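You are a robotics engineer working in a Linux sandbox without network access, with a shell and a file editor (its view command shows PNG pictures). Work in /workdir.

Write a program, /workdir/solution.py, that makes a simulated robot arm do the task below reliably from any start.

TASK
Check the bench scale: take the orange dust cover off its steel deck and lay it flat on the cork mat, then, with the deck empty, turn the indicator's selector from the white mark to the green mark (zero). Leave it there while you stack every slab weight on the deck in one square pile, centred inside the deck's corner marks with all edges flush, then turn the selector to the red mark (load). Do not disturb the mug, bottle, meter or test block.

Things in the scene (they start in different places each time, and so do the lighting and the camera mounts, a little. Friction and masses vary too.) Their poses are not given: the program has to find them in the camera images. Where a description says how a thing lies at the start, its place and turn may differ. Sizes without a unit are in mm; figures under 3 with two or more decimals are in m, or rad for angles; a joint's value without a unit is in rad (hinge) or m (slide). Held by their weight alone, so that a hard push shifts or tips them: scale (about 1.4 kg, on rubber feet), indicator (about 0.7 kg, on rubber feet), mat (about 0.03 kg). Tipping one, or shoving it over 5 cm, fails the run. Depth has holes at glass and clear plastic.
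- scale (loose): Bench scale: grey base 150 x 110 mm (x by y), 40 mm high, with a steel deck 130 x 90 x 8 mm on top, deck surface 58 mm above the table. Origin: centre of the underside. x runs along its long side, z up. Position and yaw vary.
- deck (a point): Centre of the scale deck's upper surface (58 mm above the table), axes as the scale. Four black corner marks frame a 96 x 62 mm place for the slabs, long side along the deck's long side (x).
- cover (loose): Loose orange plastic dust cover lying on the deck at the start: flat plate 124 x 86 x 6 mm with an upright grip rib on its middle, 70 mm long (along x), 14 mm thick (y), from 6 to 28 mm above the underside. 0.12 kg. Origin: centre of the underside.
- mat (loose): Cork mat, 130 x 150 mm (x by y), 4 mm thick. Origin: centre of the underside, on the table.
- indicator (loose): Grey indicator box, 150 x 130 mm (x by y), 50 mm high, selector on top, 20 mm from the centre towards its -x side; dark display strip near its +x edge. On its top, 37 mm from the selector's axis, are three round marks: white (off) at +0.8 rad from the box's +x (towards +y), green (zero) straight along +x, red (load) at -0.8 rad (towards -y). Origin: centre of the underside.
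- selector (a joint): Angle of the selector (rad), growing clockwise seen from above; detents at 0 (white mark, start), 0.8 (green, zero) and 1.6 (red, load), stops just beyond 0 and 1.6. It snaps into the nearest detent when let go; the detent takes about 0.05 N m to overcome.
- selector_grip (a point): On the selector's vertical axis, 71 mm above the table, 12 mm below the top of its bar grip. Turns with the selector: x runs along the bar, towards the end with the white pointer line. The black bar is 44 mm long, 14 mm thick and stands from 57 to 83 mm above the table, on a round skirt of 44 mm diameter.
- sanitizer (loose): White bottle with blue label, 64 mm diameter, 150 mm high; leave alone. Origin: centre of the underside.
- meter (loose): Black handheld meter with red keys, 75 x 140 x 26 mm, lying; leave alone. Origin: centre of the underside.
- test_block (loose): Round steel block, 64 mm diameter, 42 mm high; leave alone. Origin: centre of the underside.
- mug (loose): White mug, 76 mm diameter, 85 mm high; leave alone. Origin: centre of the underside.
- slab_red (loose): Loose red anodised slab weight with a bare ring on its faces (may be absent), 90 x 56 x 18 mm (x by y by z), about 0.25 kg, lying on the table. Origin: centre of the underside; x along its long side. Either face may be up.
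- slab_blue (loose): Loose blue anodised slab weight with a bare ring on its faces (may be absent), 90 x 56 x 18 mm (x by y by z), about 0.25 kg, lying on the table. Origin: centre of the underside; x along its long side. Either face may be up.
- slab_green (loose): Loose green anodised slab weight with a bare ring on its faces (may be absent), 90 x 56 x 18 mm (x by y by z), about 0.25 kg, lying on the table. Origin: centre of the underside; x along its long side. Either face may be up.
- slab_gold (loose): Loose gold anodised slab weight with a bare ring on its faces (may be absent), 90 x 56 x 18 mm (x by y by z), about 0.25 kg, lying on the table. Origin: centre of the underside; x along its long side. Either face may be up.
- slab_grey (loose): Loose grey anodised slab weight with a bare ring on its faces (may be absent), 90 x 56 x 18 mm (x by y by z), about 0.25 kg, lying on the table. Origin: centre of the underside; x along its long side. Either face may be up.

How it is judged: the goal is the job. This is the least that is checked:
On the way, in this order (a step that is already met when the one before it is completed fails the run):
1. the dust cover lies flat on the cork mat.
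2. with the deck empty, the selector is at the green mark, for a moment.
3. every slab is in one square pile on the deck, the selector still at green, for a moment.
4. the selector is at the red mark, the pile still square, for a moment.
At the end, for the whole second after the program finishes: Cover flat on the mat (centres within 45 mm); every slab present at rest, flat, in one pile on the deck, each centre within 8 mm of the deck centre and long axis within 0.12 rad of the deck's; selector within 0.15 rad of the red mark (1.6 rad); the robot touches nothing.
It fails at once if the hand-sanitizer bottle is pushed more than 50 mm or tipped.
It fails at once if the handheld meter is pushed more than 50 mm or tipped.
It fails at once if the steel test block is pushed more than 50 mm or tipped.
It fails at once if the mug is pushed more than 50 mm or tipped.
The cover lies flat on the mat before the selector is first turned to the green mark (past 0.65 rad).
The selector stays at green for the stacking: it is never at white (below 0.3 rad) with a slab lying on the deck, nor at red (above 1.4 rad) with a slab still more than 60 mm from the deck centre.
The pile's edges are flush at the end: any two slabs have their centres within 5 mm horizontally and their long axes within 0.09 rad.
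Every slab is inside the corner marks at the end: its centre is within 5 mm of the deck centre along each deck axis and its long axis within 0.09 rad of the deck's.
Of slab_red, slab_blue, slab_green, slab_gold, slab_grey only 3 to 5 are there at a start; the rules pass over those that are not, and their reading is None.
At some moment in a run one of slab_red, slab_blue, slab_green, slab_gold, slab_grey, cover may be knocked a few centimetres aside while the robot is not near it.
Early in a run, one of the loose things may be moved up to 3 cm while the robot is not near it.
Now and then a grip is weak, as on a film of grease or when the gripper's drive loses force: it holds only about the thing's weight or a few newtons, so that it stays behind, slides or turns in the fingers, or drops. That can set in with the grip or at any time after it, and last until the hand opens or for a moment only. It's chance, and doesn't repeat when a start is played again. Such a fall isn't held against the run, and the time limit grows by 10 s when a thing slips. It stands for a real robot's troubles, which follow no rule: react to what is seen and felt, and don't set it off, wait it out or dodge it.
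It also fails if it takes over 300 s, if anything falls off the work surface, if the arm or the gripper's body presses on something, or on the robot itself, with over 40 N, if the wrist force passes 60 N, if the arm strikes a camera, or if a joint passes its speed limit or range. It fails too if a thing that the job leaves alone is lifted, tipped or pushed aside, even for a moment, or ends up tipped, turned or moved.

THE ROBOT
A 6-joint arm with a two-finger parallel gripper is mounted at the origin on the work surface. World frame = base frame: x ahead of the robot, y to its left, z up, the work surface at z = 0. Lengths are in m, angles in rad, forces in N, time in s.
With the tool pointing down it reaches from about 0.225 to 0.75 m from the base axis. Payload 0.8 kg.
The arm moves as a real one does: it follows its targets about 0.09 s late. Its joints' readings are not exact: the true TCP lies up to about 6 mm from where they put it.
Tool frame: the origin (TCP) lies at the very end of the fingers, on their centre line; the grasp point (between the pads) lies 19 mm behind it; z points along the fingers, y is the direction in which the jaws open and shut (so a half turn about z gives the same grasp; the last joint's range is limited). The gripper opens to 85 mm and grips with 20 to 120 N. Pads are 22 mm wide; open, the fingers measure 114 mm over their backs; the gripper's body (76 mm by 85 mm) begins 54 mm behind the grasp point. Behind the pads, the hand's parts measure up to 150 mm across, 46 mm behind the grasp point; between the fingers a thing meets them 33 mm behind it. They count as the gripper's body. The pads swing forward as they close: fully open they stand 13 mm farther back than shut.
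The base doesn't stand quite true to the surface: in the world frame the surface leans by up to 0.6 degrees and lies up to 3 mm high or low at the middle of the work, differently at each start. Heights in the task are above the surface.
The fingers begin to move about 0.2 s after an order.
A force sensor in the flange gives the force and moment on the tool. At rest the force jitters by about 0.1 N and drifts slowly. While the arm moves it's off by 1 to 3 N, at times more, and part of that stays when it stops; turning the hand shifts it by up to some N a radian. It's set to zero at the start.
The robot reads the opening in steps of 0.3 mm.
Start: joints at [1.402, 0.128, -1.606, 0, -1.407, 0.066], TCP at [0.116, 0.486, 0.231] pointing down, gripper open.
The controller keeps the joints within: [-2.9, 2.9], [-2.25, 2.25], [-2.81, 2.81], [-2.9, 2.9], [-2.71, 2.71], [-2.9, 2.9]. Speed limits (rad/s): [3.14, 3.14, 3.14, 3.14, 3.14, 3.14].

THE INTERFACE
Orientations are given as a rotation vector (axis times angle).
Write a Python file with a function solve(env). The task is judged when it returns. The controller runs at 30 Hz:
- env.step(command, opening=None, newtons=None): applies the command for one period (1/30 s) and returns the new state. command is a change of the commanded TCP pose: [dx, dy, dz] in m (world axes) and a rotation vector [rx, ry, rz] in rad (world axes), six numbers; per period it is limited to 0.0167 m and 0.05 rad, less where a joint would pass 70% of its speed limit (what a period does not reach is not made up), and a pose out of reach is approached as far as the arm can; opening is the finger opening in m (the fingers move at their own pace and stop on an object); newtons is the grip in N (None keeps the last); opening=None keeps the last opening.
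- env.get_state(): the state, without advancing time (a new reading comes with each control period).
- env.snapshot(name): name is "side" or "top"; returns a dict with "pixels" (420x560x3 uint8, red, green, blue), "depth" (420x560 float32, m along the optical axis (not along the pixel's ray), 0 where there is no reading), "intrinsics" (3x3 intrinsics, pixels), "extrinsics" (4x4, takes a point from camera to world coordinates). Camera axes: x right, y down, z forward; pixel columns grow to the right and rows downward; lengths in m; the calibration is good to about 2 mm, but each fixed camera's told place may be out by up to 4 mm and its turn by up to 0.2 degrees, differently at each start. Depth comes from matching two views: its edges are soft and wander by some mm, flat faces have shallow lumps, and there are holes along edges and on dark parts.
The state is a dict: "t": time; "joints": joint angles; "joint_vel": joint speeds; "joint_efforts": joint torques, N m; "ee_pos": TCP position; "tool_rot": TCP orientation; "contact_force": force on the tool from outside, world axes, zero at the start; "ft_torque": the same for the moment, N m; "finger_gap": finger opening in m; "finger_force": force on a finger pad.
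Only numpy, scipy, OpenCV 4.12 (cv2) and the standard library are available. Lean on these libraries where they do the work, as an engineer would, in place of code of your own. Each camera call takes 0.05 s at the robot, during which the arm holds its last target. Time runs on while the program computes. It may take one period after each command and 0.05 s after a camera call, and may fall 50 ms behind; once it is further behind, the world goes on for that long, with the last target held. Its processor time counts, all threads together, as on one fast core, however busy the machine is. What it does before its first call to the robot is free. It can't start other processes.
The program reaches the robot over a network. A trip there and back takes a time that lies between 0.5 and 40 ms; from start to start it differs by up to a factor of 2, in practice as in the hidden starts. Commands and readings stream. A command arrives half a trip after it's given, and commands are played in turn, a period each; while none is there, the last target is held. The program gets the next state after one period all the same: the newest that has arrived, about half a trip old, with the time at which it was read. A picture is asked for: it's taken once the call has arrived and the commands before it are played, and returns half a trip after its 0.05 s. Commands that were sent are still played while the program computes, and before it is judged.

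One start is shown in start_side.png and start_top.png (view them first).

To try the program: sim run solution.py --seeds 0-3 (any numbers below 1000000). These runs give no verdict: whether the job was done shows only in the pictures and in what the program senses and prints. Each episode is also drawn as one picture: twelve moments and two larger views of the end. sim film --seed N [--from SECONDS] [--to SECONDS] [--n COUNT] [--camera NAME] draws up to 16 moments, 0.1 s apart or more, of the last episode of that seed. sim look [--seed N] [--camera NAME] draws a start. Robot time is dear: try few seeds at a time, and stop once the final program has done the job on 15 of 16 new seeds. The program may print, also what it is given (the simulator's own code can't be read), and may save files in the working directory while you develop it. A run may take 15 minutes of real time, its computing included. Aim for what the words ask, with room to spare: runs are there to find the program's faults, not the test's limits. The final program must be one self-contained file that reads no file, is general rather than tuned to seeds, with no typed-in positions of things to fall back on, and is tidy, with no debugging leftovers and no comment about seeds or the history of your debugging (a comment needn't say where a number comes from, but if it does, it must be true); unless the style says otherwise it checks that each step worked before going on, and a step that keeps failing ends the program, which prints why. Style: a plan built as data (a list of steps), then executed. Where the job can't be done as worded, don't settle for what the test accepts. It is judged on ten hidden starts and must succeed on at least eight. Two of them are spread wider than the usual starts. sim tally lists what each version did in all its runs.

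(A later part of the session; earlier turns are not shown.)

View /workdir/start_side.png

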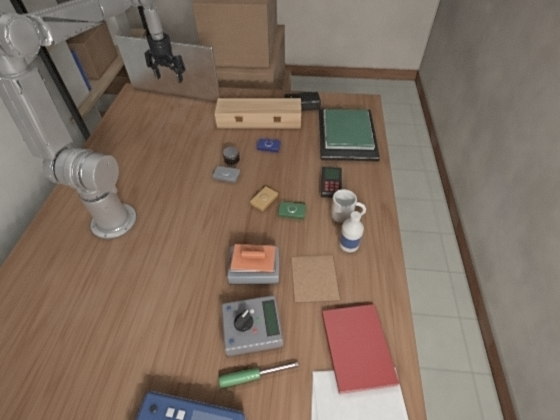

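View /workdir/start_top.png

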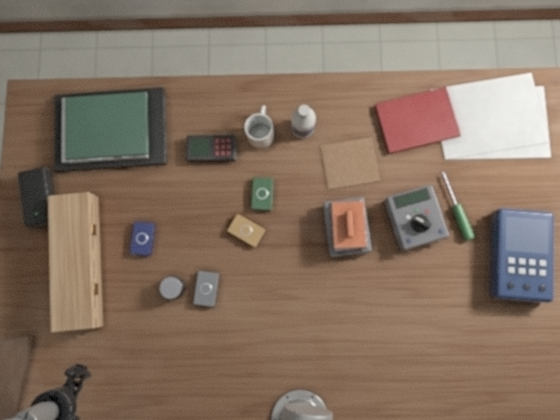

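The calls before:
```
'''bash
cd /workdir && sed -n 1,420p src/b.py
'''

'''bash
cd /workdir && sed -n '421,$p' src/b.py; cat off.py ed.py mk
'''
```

```text


def pile_top(count):
    return DECK_H + count * SLAB_H


@dataclass
class Layer:
    """A slab in the pile, as last measured while it was the top one."""
    colour: str
    offset: np.ndarray  # from the deck
    side: View
    square: bool


def square_part(layers):
    return list(takewhile(lambda layer: layer.square, layers))


class Bench:
    """What is where, as of the last look."""

    def __init__(self, env):
        self.env = env
        self.top = self.side = None
        self.cover = self.mat = self.indicator = self.selector = None
        self.scale = self.deck = self.side_deck = self.clutter = self.cork = None
        self.deck_empty = False
        self.backdrops = None   # both cameras' views of the empty deck
        self.colours = set()    # of all slabs seen so far
        self.loose = {}         # slabs flat on the table
        self.pile = []          # layers, from the deck up
        self.fallen = []        # slabs that are in neither place
        self.nudges = 0         # corrections made to the top slab

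    def look(self):
        top = self.top = View(self.env, "top", 4, self.top)
        self.side = View(self.env, "side", 3, self.side)
        self.cover = find_cover(top)
        self.cork = cork_cue(top, self.cork)
        self.mat = find_rectangle(top, "mat", self.cork, MAT, MAT_H, self.mat, least_score=0.15)
        self.indicator = find_indicator(top, self.indicator)
        self.selector = read_selector(top, self.indicator)
        self._find_scale()
        self._find_slabs()

    def _find_scale(self):
        top, side = self.top, self.side
        self.scale = find_rectangle(top, "scale", (top.height > 0.028) | ~top.valid, SCALE, SCALE_H,
                                    self.cover.pose if self.scale is None else self.scale)
        surface = polygon(self.scale, grid(0.45, 0.03) * DECK, DECK_H)
        covered = (top.height > DECK_H + 0.012) | top.coloured("orange")
        self.deck_empty = top.sample(covered * 1.0, surface).mean() < 0.05
        if self.deck_empty:
            self.backdrops = top, side
            self.deck = find_deck(top, self.scale, 0.010, 0.15)
            self.side_deck = find_deck(side, self.deck, 0.022, 0)
            disagreement = relative(self.deck, self.side_deck)[2]
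            self.deck[2] = self.side_deck[2] = self.deck[2] + disagreement / 2

    def _find_slabs(self):
        top = self.top
        self.loose = find_flat_slabs(top, SLAB_H, top.in_reach)
        self.colours |= set(self.loose)
        self.pile = [] if self.deck_empty else self._read_pile()
        off_scale = outside(self.scale, SCALE, top.xy) > 0.006
        missing = self.colours - set(self.loose) - {layer.colour for layer in self.pile}
        if not missing:
            clutter = top.raised & (outside(self.scale, SCALE, top.xy) > 0.015)
            for slab in self.loose.values():
                clutter &= outside(slab.pose, SLAB, top.xy) > 0.012
            self.clutter = morph(top.height * clutter, cv2.MORPH_DILATE, 5)
        beneath = np.where(off_scale, self.clutter, DECK_H)
        region = top.in_reach & (top.height > beneath + 0.011)
        strays = [slab for colour in sorted(missing)
                  if (slab := find_fallen_slab(top, colour, region))]
        self.fallen = [slab for slab in strays if not slab.flat]
        self.loose |= {slab.name: slab for slab in strays if slab.flat}
        for slab in self.loose.values():
            slab.pose = refine(top, partial(slab_model, top=SLAB_H), slab.pose, SLAB, 0, SLAB_H)

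    def _read_pile(self):
        """Measure the top slab; check that those beneath it have stayed where they were."""
        if self.deck is None:
            return []
        known = [layer for layer in self.pile if layer.colour not in self.loose]
        region = outside(self.deck, SCALE, self.top.xy) < 0.03
        for count in range(len(known) + 1, 0, -1):
            beneath = known[:count - 1]
            for slab in find_flat_slabs(self.top, pile_top(count), region).values():
                if slab.name not in [layer.colour for layer in beneath]:
                    return self._recheck(beneath) + [self._measure(slab, beneath)]
        return square_part(self._recheck(known))

    def _measure(self, slab, beneath):
        """Fit the top slab in both cameras, in each against that camera's idea of the deck."""
        def camera_mismatch(view, deck, backdrop):
            pose = compose(deck, offset)
            window = Window(view, pose, SLAB + 0.018, slab.bottom - 0.004, slab.top, backdrop)
            faces = [face for level, layer in enumerate(beneath)
                     for face in box(view, compose(deck, layer.offset), SLAB,
                                     pile_top(level), pile_top(level + 1))]
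            return lambda x: window.mismatch(slab_model(view, compose(pose, x), slab.top, faces))

        offset = relative(self.deck, slab.pose)
        for _ in range(2):
            top = camera_mismatch(self.top, self.deck, self.backdrops[0])
            side = camera_mismatch(self.side, self.side_deck, self.backdrops[1])
            offset = compose(offset, best_offset(lambda x: np.r_[top(x), side(x)]))
        passed = any(layer.square and layer.colour == slab.name for layer in self.pile)
        tolerance = STILL_SQUARE if passed or self.nudges >= 2 else SQUARE
        return Layer(slab.name, offset, self.side, within(offset, tolerance))

    def _recheck(self, layers):
        for level, layer in enumerate(layers):
            drift = self._drift(layer, level) @ turn(self.deck[2])
            layer.square &= not drift.any() or np.hypot(*(layer.offset[:2] + drift)) < 0.004
        return layers

    def _drift(self, layer, level):
        """How far a covered slab has moved, by matching its flanks in the side camera."""
        pose, bottom = compose(self.side_deck, layer.offset), pile_top(level)
        faces = box(self.side, pose, SLAB, bottom - 0.004, bottom + 0.010)[:-1]
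        u, v = np.meshgrid(np.linspace(-0.08, 1.08, 36), np.linspace(0, 1, 5))
        points = np.vstack([a + np.outer(u, b - a) + np.outer(v, d - a) for a, b, _, d in faces
                            if abs(np.cross(b - a, d - a) @ (self.side.eye - a)) > 0.0002])
        shifts = grid(0.04, 0.002).reshape(-1, 2)

        def appearance(view, where):
            logs = np.log([view.sample(channel, where) + 10 for channel in cv2.split(view.rgb)])
            return logs - 0.75 * logs.mean(0)

        change = (appearance(self.side, points + at_height(shifts, 0)[:, None])
                  - appearance(layer.side, points[None]))
        costs = np.abs(change).mean((0, 2))
        costs[~shifts.any(1)] *= 0.8    # a shift must match clearly better than none
        return shifts[costs.argmin()]

    def piled_slabs(self):
        return [Thing(layer.colour, compose(self.deck, layer.offset), SLAB,
                      pile_top(level + 0.5), pile_top(level + 1))
                for level, layer in enumerate(self.pile)]

    def has_moved(self, pose, size, carried=None):
        """Whether a thing has left its place since the last look. The arm may be in view: it
        can only hide things, whereas a vacated place shows as lower than it was."""
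        for name, before in (("top", self.top), ("side", self.side)):
            now = View(self.env, name, 2, before)
            noise = 0.009 + 0.3 * morph(before.height, cv2.MORPH_GRADIENT, 7)   # edges wander
            vacated = (now.valid & (now.height < before.height - noise)
                       & (outside(pose, size, before.xy) < 0.01) & before.raised)
            if carried:
                vacated &= outside(carried.pose, carried.size, before.xy) > 0.025
            if morph(vacated, cv2.MORPH_OPEN, 4).sum() > 20:
                return True
        return False

    def obstacles(self, but=None):
        """Points on top of all that stands on the table, but for the thing of this name.
        Things of known shape are taken from their poses, the rest from depth."""
        scale = self.scale if self.deck is None else self.deck
        things = [self.cover, *self.loose.values(), *self.piled_slabs(), *self.fallen]
        seen = self.top.solid_points()
        seen = seen[outside(scale, SCALE, seen[:, :2]) > 0.015]
        for thing in things:
            seen = seen[(outside(thing.pose, thing.size, seen[:, :2]) > 0.015)
                        | (seen[:, 2] > thing.top + 0.012)]
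        boxes = [(scale, SCALE, SCALE_H), (scale, DECK, DECK_H)]
        boxes += [(thing.pose, thing.size, thing.top) for thing in things if thing.name != but]
        face = grid(0.5, 1 / 32).reshape(-1, 2)
        return np.vstack([seen] + [polygon(pose, face * size, top) for pose, size, top in boxes])

    def free_place(self):
        """The bare patch of table nearest the scale that has room for a slab and the hand."""
        places = self.top.xy[::4, ::4][self.top.table[::4, ::4]]
        radius = np.hypot(*places.T)
        room = KDTree(self.obstacles()[:, :2]).query(places, distance_upper_bound=0.11)[0]
        places = places[(room > 0.11) & (radius > REACH[0] + 0.04) & (radius < REACH[1] - 0.05)
                        & (outside(self.mat, MAT, places) > 0.07)]
        if not len(places):
            raise Failure("no room on the table to put a slab down")
        return np.r_[places[np.hypot(*(places - self.scale[:2]).T).argmin()], self.scale[2]]


# ---------------------------------------------------------------- room for the hand

def swing(opening):
    """How far the fingertips stand behind the TCP at this opening."""
    return np.interp(opening, [0, 0.030, 0.056, 0.070, 0.085], [0, 0.0004, 0.0041, 0.0076, 0.013])


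def hand_room(points, pose, tip, opening):
    """Least gap between the points and the hand on its way straight down to this tip height."""
    finger, widest, tcp = opening / 2 + 0.0145, 0.064 + 0.13 * opening, tip - swing(opening)
    parts = np.array([[0.012, finger, tip],                       # half x, half y, lowest z
                      [0.020, finger + 0.008, tip + 0.030],
                      [0.020, (finger + widest) / 2 + 0.004, tcp + 0.045],
                      [0.020, widest, tcp + 0.056],
                      [0.040, 0.043, tcp + 0.071]])
    points = points[np.hypot(*(points[:, :2] - pose[:2]).T) < 0.11]
    local = np.c_[np.abs(to_local(pose, points[:, :2])), points[:, 2]]
    beyond = (local[:, None] - parts) * [1, 1, -1]
    gaps = np.linalg.norm(np.maximum(beyond, 0), axis=-1) + np.minimum(beyond.max(-1), 0)
    return gaps.min(initial=0.03)


def obstacles_near(bench, thing, radius):
    points = bench.obstacles(but=thing.name)
    return points[np.hypot(*(points[:, :2] - thing.pose[:2]).T) < radius]


def sliding_obstacles(bench, thing):
    """What a thing could run into as it slides. Unless it lies on the mat, that counts but
    for its rim; the mat's points are put below the table so that they do not hinder the hand."""
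    points = obstacles_near(bench, thing, 0.32)
    mat = polygon(bench.mat, grid(0.5, 1 / 16).reshape(-1, 2) * (MAT - 0.04), -0.02)
    on_mat = outside(thing.pose, thing.size, mat[:, :2]).min() < 0
    return points if on_mat else np.vstack([points, mat])


def on_instruments(bench, points):
    """Which points belong to the scale or the indicator; a sliding thing may graze those."""
    return ((outside(bench.scale, SCALE, points[:, :2]) < 0.006)
            | (outside(bench.indicator, INDICATOR, points[:, :2]) < 0.012))


def can_grip(points, pose):
    """Whether there would be room to grip a slab lying on the table at this pose."""
    return any(hand_room(points, compose(pose, [along, 0, 0]), 0, 0.070) > 0.007
               for along in (0, -0.03, 0.03))


def reachable(pose):
    return REACH[0] < np.hypot(*pose[:2]) < REACH[1]


@dataclass
class Grasp:
    thing: Thing
    width: float            # between the pads, once gripped
    hand: np.ndarray        # pose of the hand
    tip: float              # height of the fingertips, once gripped
    opening: float
    careful_below: float    # tip height under which the hand might meet something
    floor: float | None     # height of a level surface under the fingers to take a touch from
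    room: float             # least gap between the hand and anything


def plan_grasp(bench, thing):
    """The grip across a slab, or the cover's rib, that leaves most room round the fingers."""
    points = obstacles_near(bench, thing, 0.13)
    on_scale = outside(bench.scale, DECK, thing.pose[:2]) < 0
    if on_scale:
        points = points[points[:, 2] > max(thing.bottom, DECK_H) + 0.011]
    (length, width), tips = thing.size, [thing.bottom + 0.003]
    floor = 0.0 if thing.flat and not on_scale else None
    if thing.name == "cover":
        length, width = RIB
        tips = [(thing.bottom + COVER_H if thing.flat else thing.middle) + 0.004]
        floor = DECK_H + COVER_H if thing.flat and on_scale else None
    elif not thing.flat:
        support = pile_top(len(bench.pile) * (thing.middle > pile_top(len(bench.pile))))
        lowest = max(thing.bottom, support * on_scale) + 0.003
        tips = np.maximum(thing.middle + np.array([-0.006, 0.002]), lowest)
    reach = length / 2 - 0.005 if thing.flat else length / 4
    options = []
    for along, across, spare, tip in product(np.linspace(-reach, reach, 9),
                                             np.linspace(-0.009, 0.009, 7),
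                                             (0.008, 0.014, 0.020, 0.029, 0.040), tips):
        gap = min(width, SLAB[1] + 0.01)
        opening = min(gap + spare, FULL_OPEN)
        play = (opening - gap) / 2 - abs(across)
        if play > ENOUGH_ROOM:
            hand = compose(thing.pose, [along, across, 0])
            room = min(hand_room(points, hand, tip, opening), play)
            merit = (min(room, 0.012) + 0.05 * room - 0.12 * abs(along) - 0.05 * abs(across)
                     - 0.3 * tip - max(np.hypot(*hand[:2]) - REACH[1], 0))
            options.append((merit, room, hand, tip, opening))
    _, room, hand, tip, opening = max(options, key=lambda option: option[0])
    careful_below = max(thing.top, tip) + (0 if thing.flat else 0.015)
    while hand_room(points, hand, careful_below, opening) < 0.006:
        careful_below += 0.005
    return Grasp(thing, width, hand, tip, opening, careful_below, floor, room)


def plan_drag(bench, thing):
    """The shortest slide, under shut fingers pressed on its top, that takes a flat but hemmed-in
    thing to where it can be gripped: (start pose, end pose) of the hand, or None."""
    points = sliding_obstacles(bench, thing)
    least_gaps = np.minimum(outside(thing.pose, thing.size, points[:, :2]) - 0.002, 0.012)
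    least_gaps[on_instruments(bench, points)] = min(least_gaps.min(initial=0), -0.002)
    for length in (0.025, 0.04, 0.06, 0.09, 0.12, 0.16, 0.2):
        options = []
        for direction in at_height(heading(thing.pose[2] + np.arange(32) * np.pi / 16), 0):
            route = thing.pose + np.outer(np.linspace(0, length, 7), direction)
            if not (can_grip(points, route[-1]) and reachable(route[-1])) or any(
                    np.any(outside(pose, thing.size, points[:, :2]) < least_gaps)
                    for pose in route[1:]):
                continue
            for yaw in np.arange(6) * np.pi / 6:
                stops = route[::2] + 0.014 * direction + [0, 0, yaw]
                gap = min(hand_room(points, pose, thing.top, 0) for pose in stops)
                if gap > ENOUGH_ROOM:
                    options.append((gap, stops[0], stops[-1]))
        if options:
            return max(options, key=lambda option: option[0])[1:]
    return None


def plan_push(bench, slab):
    """The shortest straight push with shut fingers that topples a standing slab, or slides a
    leaning or hemmed-in one into the open: (start pose, end pose, tip height), or None."""
    points = sliding_obstacles(bench, slab)
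    berth = np.where(on_instruments(bench, points), -0.02, 0.015)
    for must_grip, length, quarter, jaws in product((True, slab.flat), np.arange(0.04, 0.21, 0.02),
                                                    range(4), (0, np.pi / 2)):
        lane = slab.pose + [0, 0, quarter * np.pi / 2]
        size = np.roll(slab.size, quarter)
        topples = slab.standing and size[0] < size[1]
        tip = slab.top - 0.012 if topples else slab.bottom + 0.007
        fall = [slab.top - slab.bottom if topples else 0, 0]
        goal = compose(lane, [length + fall[0] / 2, 0, 0])
        swept = compose(lane, [(length + size[0] + fall[0]) / 2, 0, 0])
        stops = [compose(lane, [x - size[0] / 2 - 0.014, 0, jaws])
                 for x in np.linspace(-0.016, length, 8)]
        if (all(map(reachable, (*stops, goal)))
                and (not must_grip or can_grip(points, np.r_[goal[:2], slab.pose[2]]))
                and np.all(outside(goal, size + fall, points[:, :2]) > 0.012)
                and np.all(outside(swept, np.r_[length, size[1]] + fall, points[:, :2]) > berth)
                and all(hand_room(points, pose, tip, 0) > 0 for pose in stops)):
            return stops[0], stops[-1], tip
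    return None


# ---------------------------------------------------------------- the robot

class HandEye:
    """Where the robot must go to be at a place on the bench. The horizontal error is a linear
    field, learnt by a Kalman filter from where things land; heights are learnt by touch."""

    PRIOR = np.diag(np.repeat([0.007, 0.006, 0.006], 2) ** 2)
    LARGEST_ERROR = 0.017

    def __init__(self, view):
        self.pivot, self.lean = view.pivot, view.lean
        self.error, self.covariance = np.zeros(6), self.PRIOR.copy()
        self.touches = []

    def _basis(self, pose):
        return np.kron(np.r_[1, pose[:2] - self.pivot[:2]], np.eye(2))

    def _unlevel(self, pose, z):
        return self.pivot + self.lean.apply(np.r_[pose[:2], z] - self.pivot)

    def to_robot(self, pose, z):
        """(x, y, z, yaw) in the robot's frame."""
        point = self._unlevel(pose, z) + np.r_[self._basis(pose) @ self.error, 0]
        if self.touches:
            touches = np.array(self.touches)
            weights = (np.sum((touches[:, :2] - pose[:2]) ** 2, 1) + 0.03 ** 2) ** -2
            point[2] += np.average(touches[:, 2], weights=weights)
        return np.r_[point, pose[2]]

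    @property
    def height_margin(self):
        return 0.006 if self.touches else 0.012

    def doubt(self, pose):
        """Standard deviation of the horizontal error that is left, in its worst direction."""
        basis = self._basis(pose)
        return np.sqrt(np.linalg.eigvalsh(basis @ self.covariance @ basis.T).max())

    def learn_touch(self, pose, z, robot_z):
        self.touches.append(np.r_[pose[:2], robot_z - self._unlevel(pose, z)[2]])

    def learn_grip(self, pose, z, hand):
        """The hand was centred on a fixed thing seen at this pose."""
        across = heading(hand[3] + np.pi / 2)[None]
        self._update(across @ self._basis(pose),
                     across @ (hand[:2] - self._unlevel(pose, z)[:2]), 0.0015 ** 2)

    def learn_transfer(self, hold, landed, z):
        """The jaws centre a thing across them and keep its offset along them."""
        start = self._unlevel(hold.thing.pose, hold.thing.bottom)[:2]
        kept = np.outer(heading(hold.released[3]), heading(hold.gripped[3]))
        miss = self._unlevel(landed, z)[:2] - hold.released[:2] - kept @ (start - hold.gripped[:2])
        self._update(kept @ self._basis(start) - self._basis(landed), miss,
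                     0.0006 ** 2 * np.eye(2) + 0.0008 ** 2 * kept @ kept.T)

    def _update(self, model, measured, noise):
        surprise = measured - model @ self.error
        precision = np.linalg.inv(model @ self.covariance @ model.T + noise)
        gain = self.covariance @ model.T @ precision
        error = self.error + gain @ surprise
        if surprise @ precision @ surprise > 14 or np.hypot(*error[:2]) > self.LARGEST_ERROR:
            # Either the thing was disturbed or the estimate is wrong: trust neither.
            self.covariance += 0.3 * (self.PRIOR - self.covariance)
        else:
            self.error = error
            self.covariance -= gain @ model @ self.covariance


def sweep(start, end, shares):
    """Points between two hand poses, on an arc round the base."""
    polar = [np.r_[np.hypot(*pose[:2]), np.arctan2(pose[1], pose[0]), pose[2:]]
             for pose in (start, end)]
    path = polar[0] + np.outer(shares, polar[1] - polar[0])
    return np.c_[path[:, :1] * heading(path[:, 1]), path[:, 2:]]


def wrist_branch(goal, near_yaw):
    """The goal, half-turned if that brings its yaw nearer and suits the last joint's range."""
    bearing = np.arctan2(goal[1], goal[0])
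    yaws = bearing + wrap(goal[3] - bearing + np.array([0, np.pi]))
    yaws = yaws[np.abs(yaws - bearing) < WRIST_RANGE]
    return np.r_[goal[:3], yaws[np.abs(yaws - near_yaw).argmin()]]


def with_z(pose, z):
    return np.r_[pose[:2], z, pose[3]]
```

```text


class Arm:
    """Moves the hand, always pointing down; a hand pose is (x, y, z, yaw) in the robot's frame."""

    def __init__(self, env):
        self.env, self.state = env, env.get_state()
        self.home = self.target = self.pose
        self.newtons = 0        # grip that should be felt; 0 with an empty hand
        self.slipped = False

    @property
    def pose(self):
        x, y, z = self.state["ee_pos"]
        axis = Rotation.from_rotvec(self.state["tool_rot"]).apply([1, 0, 0])
        bearing = np.arctan2(y, x)
        return np.array([x, y, z, bearing + wrap(np.arctan2(axis[1], axis[0]) - bearing)])

    @property
    def gap(self):
        return self.state["finger_gap"]

    def step(self, target, **fingers):
        change = target - self.target
        self.state = self.env.step(np.r_[change[:3], 0, 0, change[3]], **fingers)
        self.target = target
        if self.newtons:
            self.slipped |= self.state["finger_force"] < self.newtons / 2
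            if self.gap < 0.008:
                self.newtons = 0
                raise Failure("it slipped out of the fingers")

    def rest(self, seconds, **fingers):
        """Stand still; returns the force felt meanwhile."""
        forces = []
        for _ in range(max(round(seconds * RATE), 1)):
            self.step(self.target, **fingers)
            forces.append(self.state["contact_force"])
        return np.mean(forces[-4:], 0)

    def move(self, goal, speed=TRAVEL_SPEED, force_limit=None):
        pieces = np.diff(sweep(self.target, goal, np.linspace(0, 1, 11)), axis=0)
        distance = 10 * np.linalg.norm(pieces[:, :3], axis=1).max()
        twist = abs(goal[3] - self.target[3])
        seconds = max(1.6 * distance / speed, 1.6 * twist / TURN_SPEED, 2 * np.sqrt(distance))
        count = int(seconds * RATE) + 1
        unloaded = self.rest(0.15) if force_limit else None
        shares = (1 - np.cos(np.pi * np.arange(1, count + 1) / count)) / 2
        for target in sweep(self.target, goal, shares):
            self.step(target)
            if force_limit and np.linalg.norm(self.state["contact_force"] - unloaded) > force_limit:
                self.step(self.pose)
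                raise Failure("the hand met too much resistance")

    def arrive(self, goal, speed):
        """Move, then take out what is left between the goal and the joints' readings."""
        self.move(goal, speed)
        self.rest(0.25)
        self.target = self.pose
        if np.linalg.norm((goal - self.target)[:3]) > 0.02:
            raise Failure("the place is out of reach")
        self.move(goal, speed)

    def rise(self, z, speed=0.3):
        if z > self.target[2]:
            self.move(with_z(self.target, z), speed)

    def lower(self, lowest, slow_below):
        """Go down until something is felt; returns the height of the touch, or None."""
        forces = [self.rest(0.15)[2]] * 20
        while self.target[2] > lowest:
            speed = CAREFUL_SPEED if self.target[2] > slow_below else TOUCH_SPEED
            self.step(self.target - [0, 0, speed / RATE, 0])
            forces.append(self.state["contact_force"][2])
            if forces[-1] - min(forces[0] + 1.5, np.median(forces[-20:])) > 3:
                self.step(with_z(self.target, self.pose[2]))
                return self.target[2]
        return None

    def set_fingers(self, opening, newtons=20):
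        """Order the fingers and wait until they have stopped."""
        self.newtons = 0
        self.rest(0.3, opening=opening, newtons=newtons)
        for _ in range(15):
            before = self.gap
            self.rest(0.13)
            if abs(self.gap - before) < 0.0005:
                break

    def park(self):
        self.rise(TRAVEL_H)
        self.move(self.home)
        self.rest(0.1)


@dataclass
class Hold:
    """A thing in the hand, with the hand poses at which it was gripped and released."""
    thing: Thing
    droop: float    # how far it would hang down if it turned in the fingers
    gripped: np.ndarray
    released: np.ndarray | None = None


class Job:
    """The actions and tests that the plan is made of."""

    def __init__(self, env):
        self.arm, self.bench = Arm(env), Bench(env)
        self.hand_eye = None
        self.last_transfer = None   # the hold on a thing that was just moved without slipping

    def look(self):
        bench = self.bench
        self.arm.park()
        bench.look()
        self.hand_eye = self.hand_eye or HandEye(bench.top)
        hold, self.last_transfer = self.last_transfer, None
        name = hold and hold.thing.name
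        if name == "cover":
            self.hand_eye.learn_transfer(hold, bench.cover.pose, MAT_H)
        elif bench.pile and name == bench.pile[-1].colour:
            self.hand_eye.learn_transfer(hold, compose(bench.deck, bench.pile[-1].offset),
                                         pile_top(len(bench.pile) - 1))

    # Tests.

    def cover_on_mat(self):
        cover = self.bench.cover
        return (cover.flat and cover.top < DECK_H
                and within(relative(self.bench.mat, cover.pose), (COVER_TOLERANCE, 0.5)))

    def stacked(self, count=len(SLAB_COLOURS)):
        return len(square_part(self.bench.pile)) >= min(count, max(len(self.bench.colours), 3))

    def selector_at(self, mark):
        return abs(self.bench.selector - MARKS[mark]) < 0.25

    def zeroed(self):
        return self.selector_at("green") or self.selector_at("red") and self.stacked()

    # Actions.

    def move_cover(self):
        bench = self.bench
        grasp = plan_grasp(bench, bench.cover)
        if grasp.room <= 0 or bench.cover.roll > STEEP:
            if not self._clear(bench.cover):
                raise Failure("no room for the hand at the cover")
            return
        points = bench.obstacles(but="cover")
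        place = max((compose(bench.mat, [0, shift, 0]) for shift in (0, -0.01, 0.01)),
                    key=lambda pose: min(hand_room(points, pose, MAT_H + COVER_H, 0.04), 0.02))
        hold = self._pick(grasp)
        self._carry(hold, place, MAT_H)
        self._release(hold, self._set_down(hold, place, MAT_H), learn=hold.thing.flat)

    def turn_selector(self, mark):
        arm, bench = self.arm, self.bench
        if self.selector_at("white") and not bench.deck_empty:
            raise Failure("the deck is not empty")
        detent = min(MARKS.values(), key=lambda angle: abs(angle - bench.selector))
        twist = detent - MARKS[mark]
        bar = compose(bench.indicator, np.r_[SELECTOR_AT, MARKS["green"] - detent])
        goal = self.hand_eye.to_robot(bar, BAR_TOP - 0.018)
        goal = wrist_branch(goal, np.arctan2(goal[1], goal[0]) - twist / 2)
        self._hover(with_z(goal, goal[2] + 0.024), 0.044, bench.indicator, INDICATOR)
        if arm.lower(goal[2], goal[2]) is not None:
            raise Failure("the fingers met something above the selector")
        try:
            self._close_yielding(BAR[1])
            if abs(arm.gap - BAR[1]) > 0.005:
                raise Failure("the fingers missed the selector's bar")
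            self.hand_eye.learn_grip(bar, BAR_TOP, arm.pose)
            watched = (bench.deck, SCALE) if mark == "red" else (bench.cover.pose, COVER)
            if bench.has_moved(*watched):
                raise Failure("the bench has changed since it was checked")
            arm.move(arm.target + [0, 0, 0, twist])
            arm.rest(0.2)
        finally:
            arm.set_fingers(0.044)

    def build_pile(self):
        """Do the one thing that the pile needs next."""
        bench = self.bench
        piled, square = bench.piled_slabs(), len(square_part(bench.pile))
        for slab in sorted(bench.fallen, key=lambda slab: -slab.top):
            if self._clear(slab):
                return
            if slab.top > DECK_H:
                raise Failure(f"no room for the fingers at the {slab.name} slab")
        if len(piled) > square + 1:
            self._set_aside(self._pick(plan_grasp(bench, piled[-1])))
        elif len(piled) > square:
            self._stack(plan_grasp(bench, piled[-1]), square)
            bench.nudges += 1
        else:
            bench.nudges = 0
            self._add_slab(square)

    def _add_slab(self, level):
        bench = self.bench
        # Slabs beside the scale go first, while the pile is low; grey is hard to see on the deck.
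        slabs = sorted(bench.loose.values(), key=lambda slab: (
            slab.name == "grey" and level == 0, outside(bench.deck, SLAB, slab.pose[:2])))
        grasps = [grasp for slab in slabs if (grasp := plan_grasp(bench, slab)).room > ENOUGH_ROOM]
        if grasps:
            sure = [grasp for grasp in grasps if grasp.room > 1.5 * self.hand_eye.doubt(grasp.hand)]
            self._stack((sure or grasps)[0], level)
        elif not any(self._clear(slab) for slab in slabs):
            raise Failure("the next slab cannot be seen, or there is no room for the fingers")

    def _stack(self, grasp, level):
        bench = self.bench
        hold = self._pick(grasp)
        nudge = within(relative(bench.deck, grasp.thing.pose), (0.015, np.pi))
        self._carry(hold, bench.deck, pile_top(level), skim=nudge)
        if not nudge and bench.has_moved(bench.deck, SCALE, carried=grasp.thing):
            self._set_aside(hold)
            raise Failure("the pile moved while the slab was on its way")
        early = self._set_down(hold, bench.deck, pile_top(level))
        if early > 0.014:
            self.arm.rise(self.arm.target[2] + 0.03)
            self._set_aside(hold)
            raise Failure("the slab touched the pile too early")
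        self._release(hold, early)

    def _clear(self, thing):
        """Get a thing flat on the open table, to be picked up there; False if there is no way."""
        bench = self.bench
        grasp = plan_grasp(bench, thing)
        low = thing.bottom < SCALE_H / 2
        awkward = thing.roll > STEEP or thing.standing or grasp.room <= ENOUGH_ROOM
        if low and thing.flat and (drag := plan_drag(bench, thing)):
            print(f"  {thing.name}: dragging it clear")
            self._drag(thing, *drag)
        elif low and awkward and (push := plan_push(bench, thing)):
            print(f"  {thing.name}: pushing it clear")
            self._push(thing, *push)
        elif grasp.room > -ENOUGH_ROOM or not low:
            print(f"  {thing.name}: lifting it clear")
            self._set_aside(self._pick(grasp))
        else:
            return False
        return True

    # Movements.

    def _hover(self, goal, opening, pose, size):
        """Bring the empty hand over a thing and check that it is still there."""
        self.arm.rest(0, opening=opening)
        self.arm.move(with_z(goal, max(goal[2], TRAVEL_H)))
        if self.bench.has_moved(pose, size):
            raise Failure("it moved while the arm was on its way")
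        self.arm.arrive(goal, speed=0.25)

    def _pick(self, grasp):
        arm, hand_eye, margin = self.arm, self.hand_eye, self.hand_eye.height_margin

        def tcp_z(tip, opening):
            return hand_eye.to_robot(grasp.hand, tip - swing(opening))[2]

        goal = hand_eye.to_robot(grasp.hand, grasp.thing.bottom)
        goal = wrist_branch(goal, self.bench.scale[2])
        self._hover(with_z(goal, tcp_z(grasp.careful_below + margin, grasp.opening)),
                    grasp.opening, grasp.thing.pose, grasp.thing.size)
        if grasp.floor is None:
            z = tcp_z(grasp.tip, grasp.width)
            touch = arm.lower(z, z)
            if touch is not None:
                if touch > z + (0.008 if grasp.thing.flat else 0.014):
                    raise Failure("the fingers met something on the way down")
                z = touch + swing(grasp.opening) - swing(grasp.width) + 0.001
        else:
            expected = tcp_z(grasp.floor, grasp.opening)
            touch = arm.lower(expected - margin - 0.004, expected + margin - 0.002)
            if touch is None or touch > expected + margin + 0.002:
                raise Failure("the fingers did not come down beside it")
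            hand_eye.learn_touch(grasp.hand, grasp.floor - swing(grasp.opening), touch)
            z = tcp_z(grasp.tip, grasp.width)
        arm.move(with_z(arm.target, z), speed=0.1)
        self._grip(grasp)
        return Hold(grasp.thing, 0.04 + abs(relative(grasp.thing.pose, grasp.hand)[0]), arm.pose)

    def _grip(self, grasp, newtons=50):
        arm = self.arm
        for _ in range(2):
            arm.set_fingers(0, newtons)
            fits = arm.gap > 0.01 and (abs(arm.gap - grasp.width) < 0.005 or not grasp.thing.flat)
            if fits and arm.state["finger_force"] > newtons / 2:
                arm.newtons, arm.slipped = newtons, False
                return
            print(f"  poor grip: {arm.state['finger_force']:.0f} N at {arm.gap * 1000:.0f} mm")
            arm.set_fingers(grasp.opening)
        raise Failure("the fingers got no firm grip")

    def _close_yielding(self, width):
        """Close on a fixed thing, letting the hand give way to the finger that touches first."""
        arm = self.arm
        across = heading(arm.target[3] + np.pi / 2)
        unloaded = arm.rest(0.25)
        for opening in np.arange(arm.gap - 0.008, width - 0.006, -0.0004):
            push = (arm.state["contact_force"] - unloaded)[:2] @ across
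            give = np.clip((push - np.clip(push, -1, 1)) * 0.0001, -0.0003, 0.0003)
            arm.step(arm.target + np.r_[give * across, 0, 0], opening=opening, newtons=20)
        arm.set_fingers(0)

    def _hand_for(self, hold, place, bottom):
        """The hand pose that sets the held thing down at this place and height."""
        start = self.hand_eye.to_robot(hold.thing.pose, hold.thing.bottom)
        along = (hold.gripped - start)[:2] @ heading(hold.gripped[3])
        goal = wrist_branch(self.hand_eye.to_robot(place, bottom), hold.gripped[3])
        return goal + np.r_[along * heading(goal[3]), hold.gripped[2] - start[2], 0]

    def _carry(self, hold, place, bottom, skim=False):
        """Take the thing over a place, high enough to clear all even if it turns in the fingers."""
        arm = self.arm
        goal = self._hand_for(hold, place, bottom)
        z = goal[2] + 0.005
        if not skim:
            points = self.bench.obstacles(but=hold.thing.name)
            path = KDTree(sweep(arm.target, goal, np.linspace(0, 1, 30))[:, :2])
            beneath = path.query(points[:, :2], distance_upper_bound=0.085)[0] < 0.085
            highest = points[beneath, 2].max(initial=bottom)
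            z = self.hand_eye.to_robot(place, min(highest, TALLEST) + hold.droop)[2]
            z = max(z, goal[2] + 0.03, hold.gripped[2] + 0.03)
        arm.rise(z, speed=0.2)
        arm.arrive(with_z(goal, arm.target[2]), speed=0.3)

    def _set_down(self, hold, place, bottom):
        """Lower the thing until it is borne; returns how much too high that happened."""
        arm, margin = self.arm, self.hand_eye.height_margin
        goal = self._hand_for(hold, place, bottom)
        if arm.target[2] > goal[2] + hold.droop + 0.015:
            arm.arrive(with_z(goal, goal[2] + hold.droop + 0.005), speed=0.2)
        arm.lower(goal[2] - (margin + 0.002 if bottom > MAT_H else 0.03), goal[2] + margin - 0.002)
        arm.rest(0.15)
        return arm.target[2] - goal[2]

    def _release(self, hold, early, learn=True):
        """Let go. If the thing sat firmly all the way, its landing will teach HandEye."""
        arm = self.arm
        hold.released = arm.pose
        firm = abs(early) < self.hand_eye.height_margin and not arm.slipped
        if firm and learn:
            self.last_transfer = hold
        elif learn:
            print(f"  {hold.thing.name}: may have shifted in the fingers")
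        arm.set_fingers(min(arm.gap + 0.028, FULL_OPEN))

    def _set_aside(self, hold):
        place = self.bench.free_place()
        self._carry(hold, place, 0)
        self._release(hold, self._set_down(hold, place, 0), learn=False)

    def _drag(self, thing, start, end, newtons=10):
        arm, margin = self.arm, self.hand_eye.height_margin + 0.004
        start = wrist_branch(self.hand_eye.to_robot(start, thing.top), self.bench.scale[2])
        self._hover(with_z(start, start[2] + margin), 0, thing.pose, thing.size)
        unloaded = arm.rest(0.2)
        if arm.lower(start[2] - margin, start[2] + margin) is None:
            raise Failure("the fingers did not find its top")
        way = (self.hand_eye.to_robot(end, thing.top) - start)[:2]
        count = int(np.hypot(*way) / CAREFUL_SPEED * RATE)
        for stride in [np.zeros(2)] * RATE + [way / count] * count:
            force = arm.state["contact_force"] - unloaded
            if np.linalg.norm(force) > 3 * newtons:
                raise Failure("the hand met too much resistance")
            arm.step(arm.target + np.r_[stride, (force[2] - newtons) * 0.000015, 0])

    def _push(self, slab, start, end, tip):
        arm = self.arm
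        start = wrist_branch(self.hand_eye.to_robot(start, tip), self.bench.scale[2])
        self._hover(with_z(start, start[2] - tip + max(slab.top, DECK_H) + 0.01), 0,
                    slab.pose, slab.size)
        touch = arm.lower(start[2], start[2])
        if touch is not None and touch > start[2] + 0.005:
            raise Failure("the fingers met something on the way down")
        start[2] = start[2] if touch is None else touch + 0.003
        arm.rise(start[2])
        end = self.hand_eye.to_robot(end, tip)
        try:
            arm.move(np.r_[end[:2], start[2:]], speed=0.04, force_limit=12)
        finally:
            back = start - arm.target
            arm.move(arm.target + back * 0.008 / max(np.linalg.norm(back), 0.008))


# ---------------------------------------------------------------- the plan

@dataclass
class Step:
    name: str
    action: Callable[[], None]
    done: Callable[[], bool]
    tries: int


def build_plan(job):
    return [
        Step("lay the cover on the mat", job.move_cover, job.cover_on_mat, 6),
        Step("turn the selector to green", partial(job.turn_selector, "green"), job.zeroed, 5),
        *(Step(f"stack slab {count}", job.build_pile, partial(job.stacked, count), 9)
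          for count in range(1, len(SLAB_COLOURS) + 1)),
        Step("turn the selector to red", partial(job.turn_selector, "red"),
             partial(job.selector_at, "red"), 5),
    ]


def look(job, tries=3):
    for left in reversed(range(tries)):
        try:
            return job.look()
        except Failure:
            if not left:
                raise


def execute(job, plan):
    reason = None
    look(job)
    while step := next((step for step in plan if not step.done()), None):
        if not step.tries:
            raise Failure(f"could not {step.name}: {reason}")
        step.tries -= 1
        print(f"{job.arm.state['t']:5.1f} s: {step.name}")
        try:
            step.action()
            reason = "the result did not pass its check"
        except Failure as failure:
            reason = str(failure)
            print(f"  {reason}")
            if job.arm.newtons:
                raise
        look(job)


def solve(env):
    job = Job(env)
    try:
        execute(job, build_plan(job))
    except Failure as failure:
        print(f"Stopped: {failure}.")
        return
    print("Done. Offsets from the deck (mm, mm, mrad):", "; ".join(
        "{} {:.1f} {:.1f} {:.0f}".format(layer.colour, *layer.offset * 1000)
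        for layer in job.bench.pile))
import os;os.environ['OMP_NUM_THREADS']='1'
from solution import *
import solution as S,pickle,glob,sys
np.set_printoptions(precision=1,suppress=True,linewidth=170)
class E:
    def load(s,f): s.all=pickle.load(open(f,'rb'));s.q=s.all[-7:];return s
    def snapshot(s,n): m,r=s.q.pop(0);assert m==n;return r
def replay(d,n=99):
    e=E();b=Bench(e)
    for f in sorted(glob.glob(d+'/*.pkl'))[:n]:
        e.load(f);b.look();yield b
def tile(v,c,model=(),img=None,k=5,r=36):
    u=v.project(np.array(c)).round()
    im=cv2.resize(cv2.getRectSubPix((v.rgb if img is None else img).astype('f4'),(2*r+1,2*r+1),tuple(u)),None,fx=k,fy=k,interpolation=cv2.INTER_CUBIC if img is None else 0)[...,::-1].clip(0,255).astype('u1').copy()
    for p in model: cv2.polylines(im,[(((v.project(p)-u+r+.5)*k-.5)*16).astype('i4')],True,(0,255,255),1,cv2.LINE_AA,4)
    return im
def hm(v,lo,hi):
    h=cv2.applyColorMap(np.clip((v.height-lo)/(hi-lo)*255,0,255).astype('u1'),cv2.COLORMAP_TURBO)[...,::-1].copy();h[~v.valid]=0;return h
def save(t,n=5):
    t=t+[t[0]*0]*(-len(t)%n);cv2.imwrite('pics/o.png',np.vstack([np.hstack(t[i:i+n]) for i in range(0,len(t),n)]))
def show(b): print('cov',relative(b.mat,b.cover.pose)*1e3,'sel %.2f'%b.selector,list(b.loose),' '.join(f"{l.colour}{l.offset*1e3}{'' if l.square else '!'}" for l in b.pile),[(s.name,s.pose*1e3,s.size*1e3,round(s.middle*1e3),round(s.top*1e3),round(s.roll*57)) for s in b.fallen])
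def plan_tile(b,s,extra=(),sc=1000):
    g=plan_grasp(b,s);print(s.name,s.pose*1e3,'room',g.room,relative(g.thing.pose,g.hand)*1e3,g.opening)
    im=np.zeros((365,365,3),'u1');f=lambda xy:(182-(xy-s.pose[:2])[...,::-1]*sc).astype('i4')
    for p in b.obstacles(s.name): cv2.circle(im,tuple(f(p[:2]).tolist()),2,cv2.applyColorMap(np.uint8([[min(p[2]*2550,255)]]),cv2.COLORMAP_TURBO)[0,0].tolist(),-1)
    for pose,sz in((g.hand,[.024,g.opening+.029]),(g.hand,[.04,.148]),(s.pose,s.size),(b.deck,SCALE)): cv2.polylines(im,[f(from_local(pose,corners(np.array(sz))))],True,(255,255,255))
    p=plan_push(b,s)
    if p: cv2.arrowedLine(im,f(p[0][:2]).tolist(),f(p[1][:2]).tolist(),(0,0,255),2)
    return im
class F:
    def __init__(s,p): s.p=p;s.s=open(p).read()
    def __enter__(s): return s
    def __exit__(s,*a):
        if not a[0]: open(s.p,'w').write(s.s)
    def r(s,a,b): assert s.s.count(a)==1,(s.s.count(a),a);s.s=s.s.replace(a,b)
    def cut(s,a,b,new): i=s.s.index(a);j=s.s.index(b,i);s.s=s.s[:i]+new+s.s[j:]
cat src/a.py src/b.py > solution.py; cat solution.py src/dev.py > dev.py
cat dev.py src/drop.py > drop.py
```

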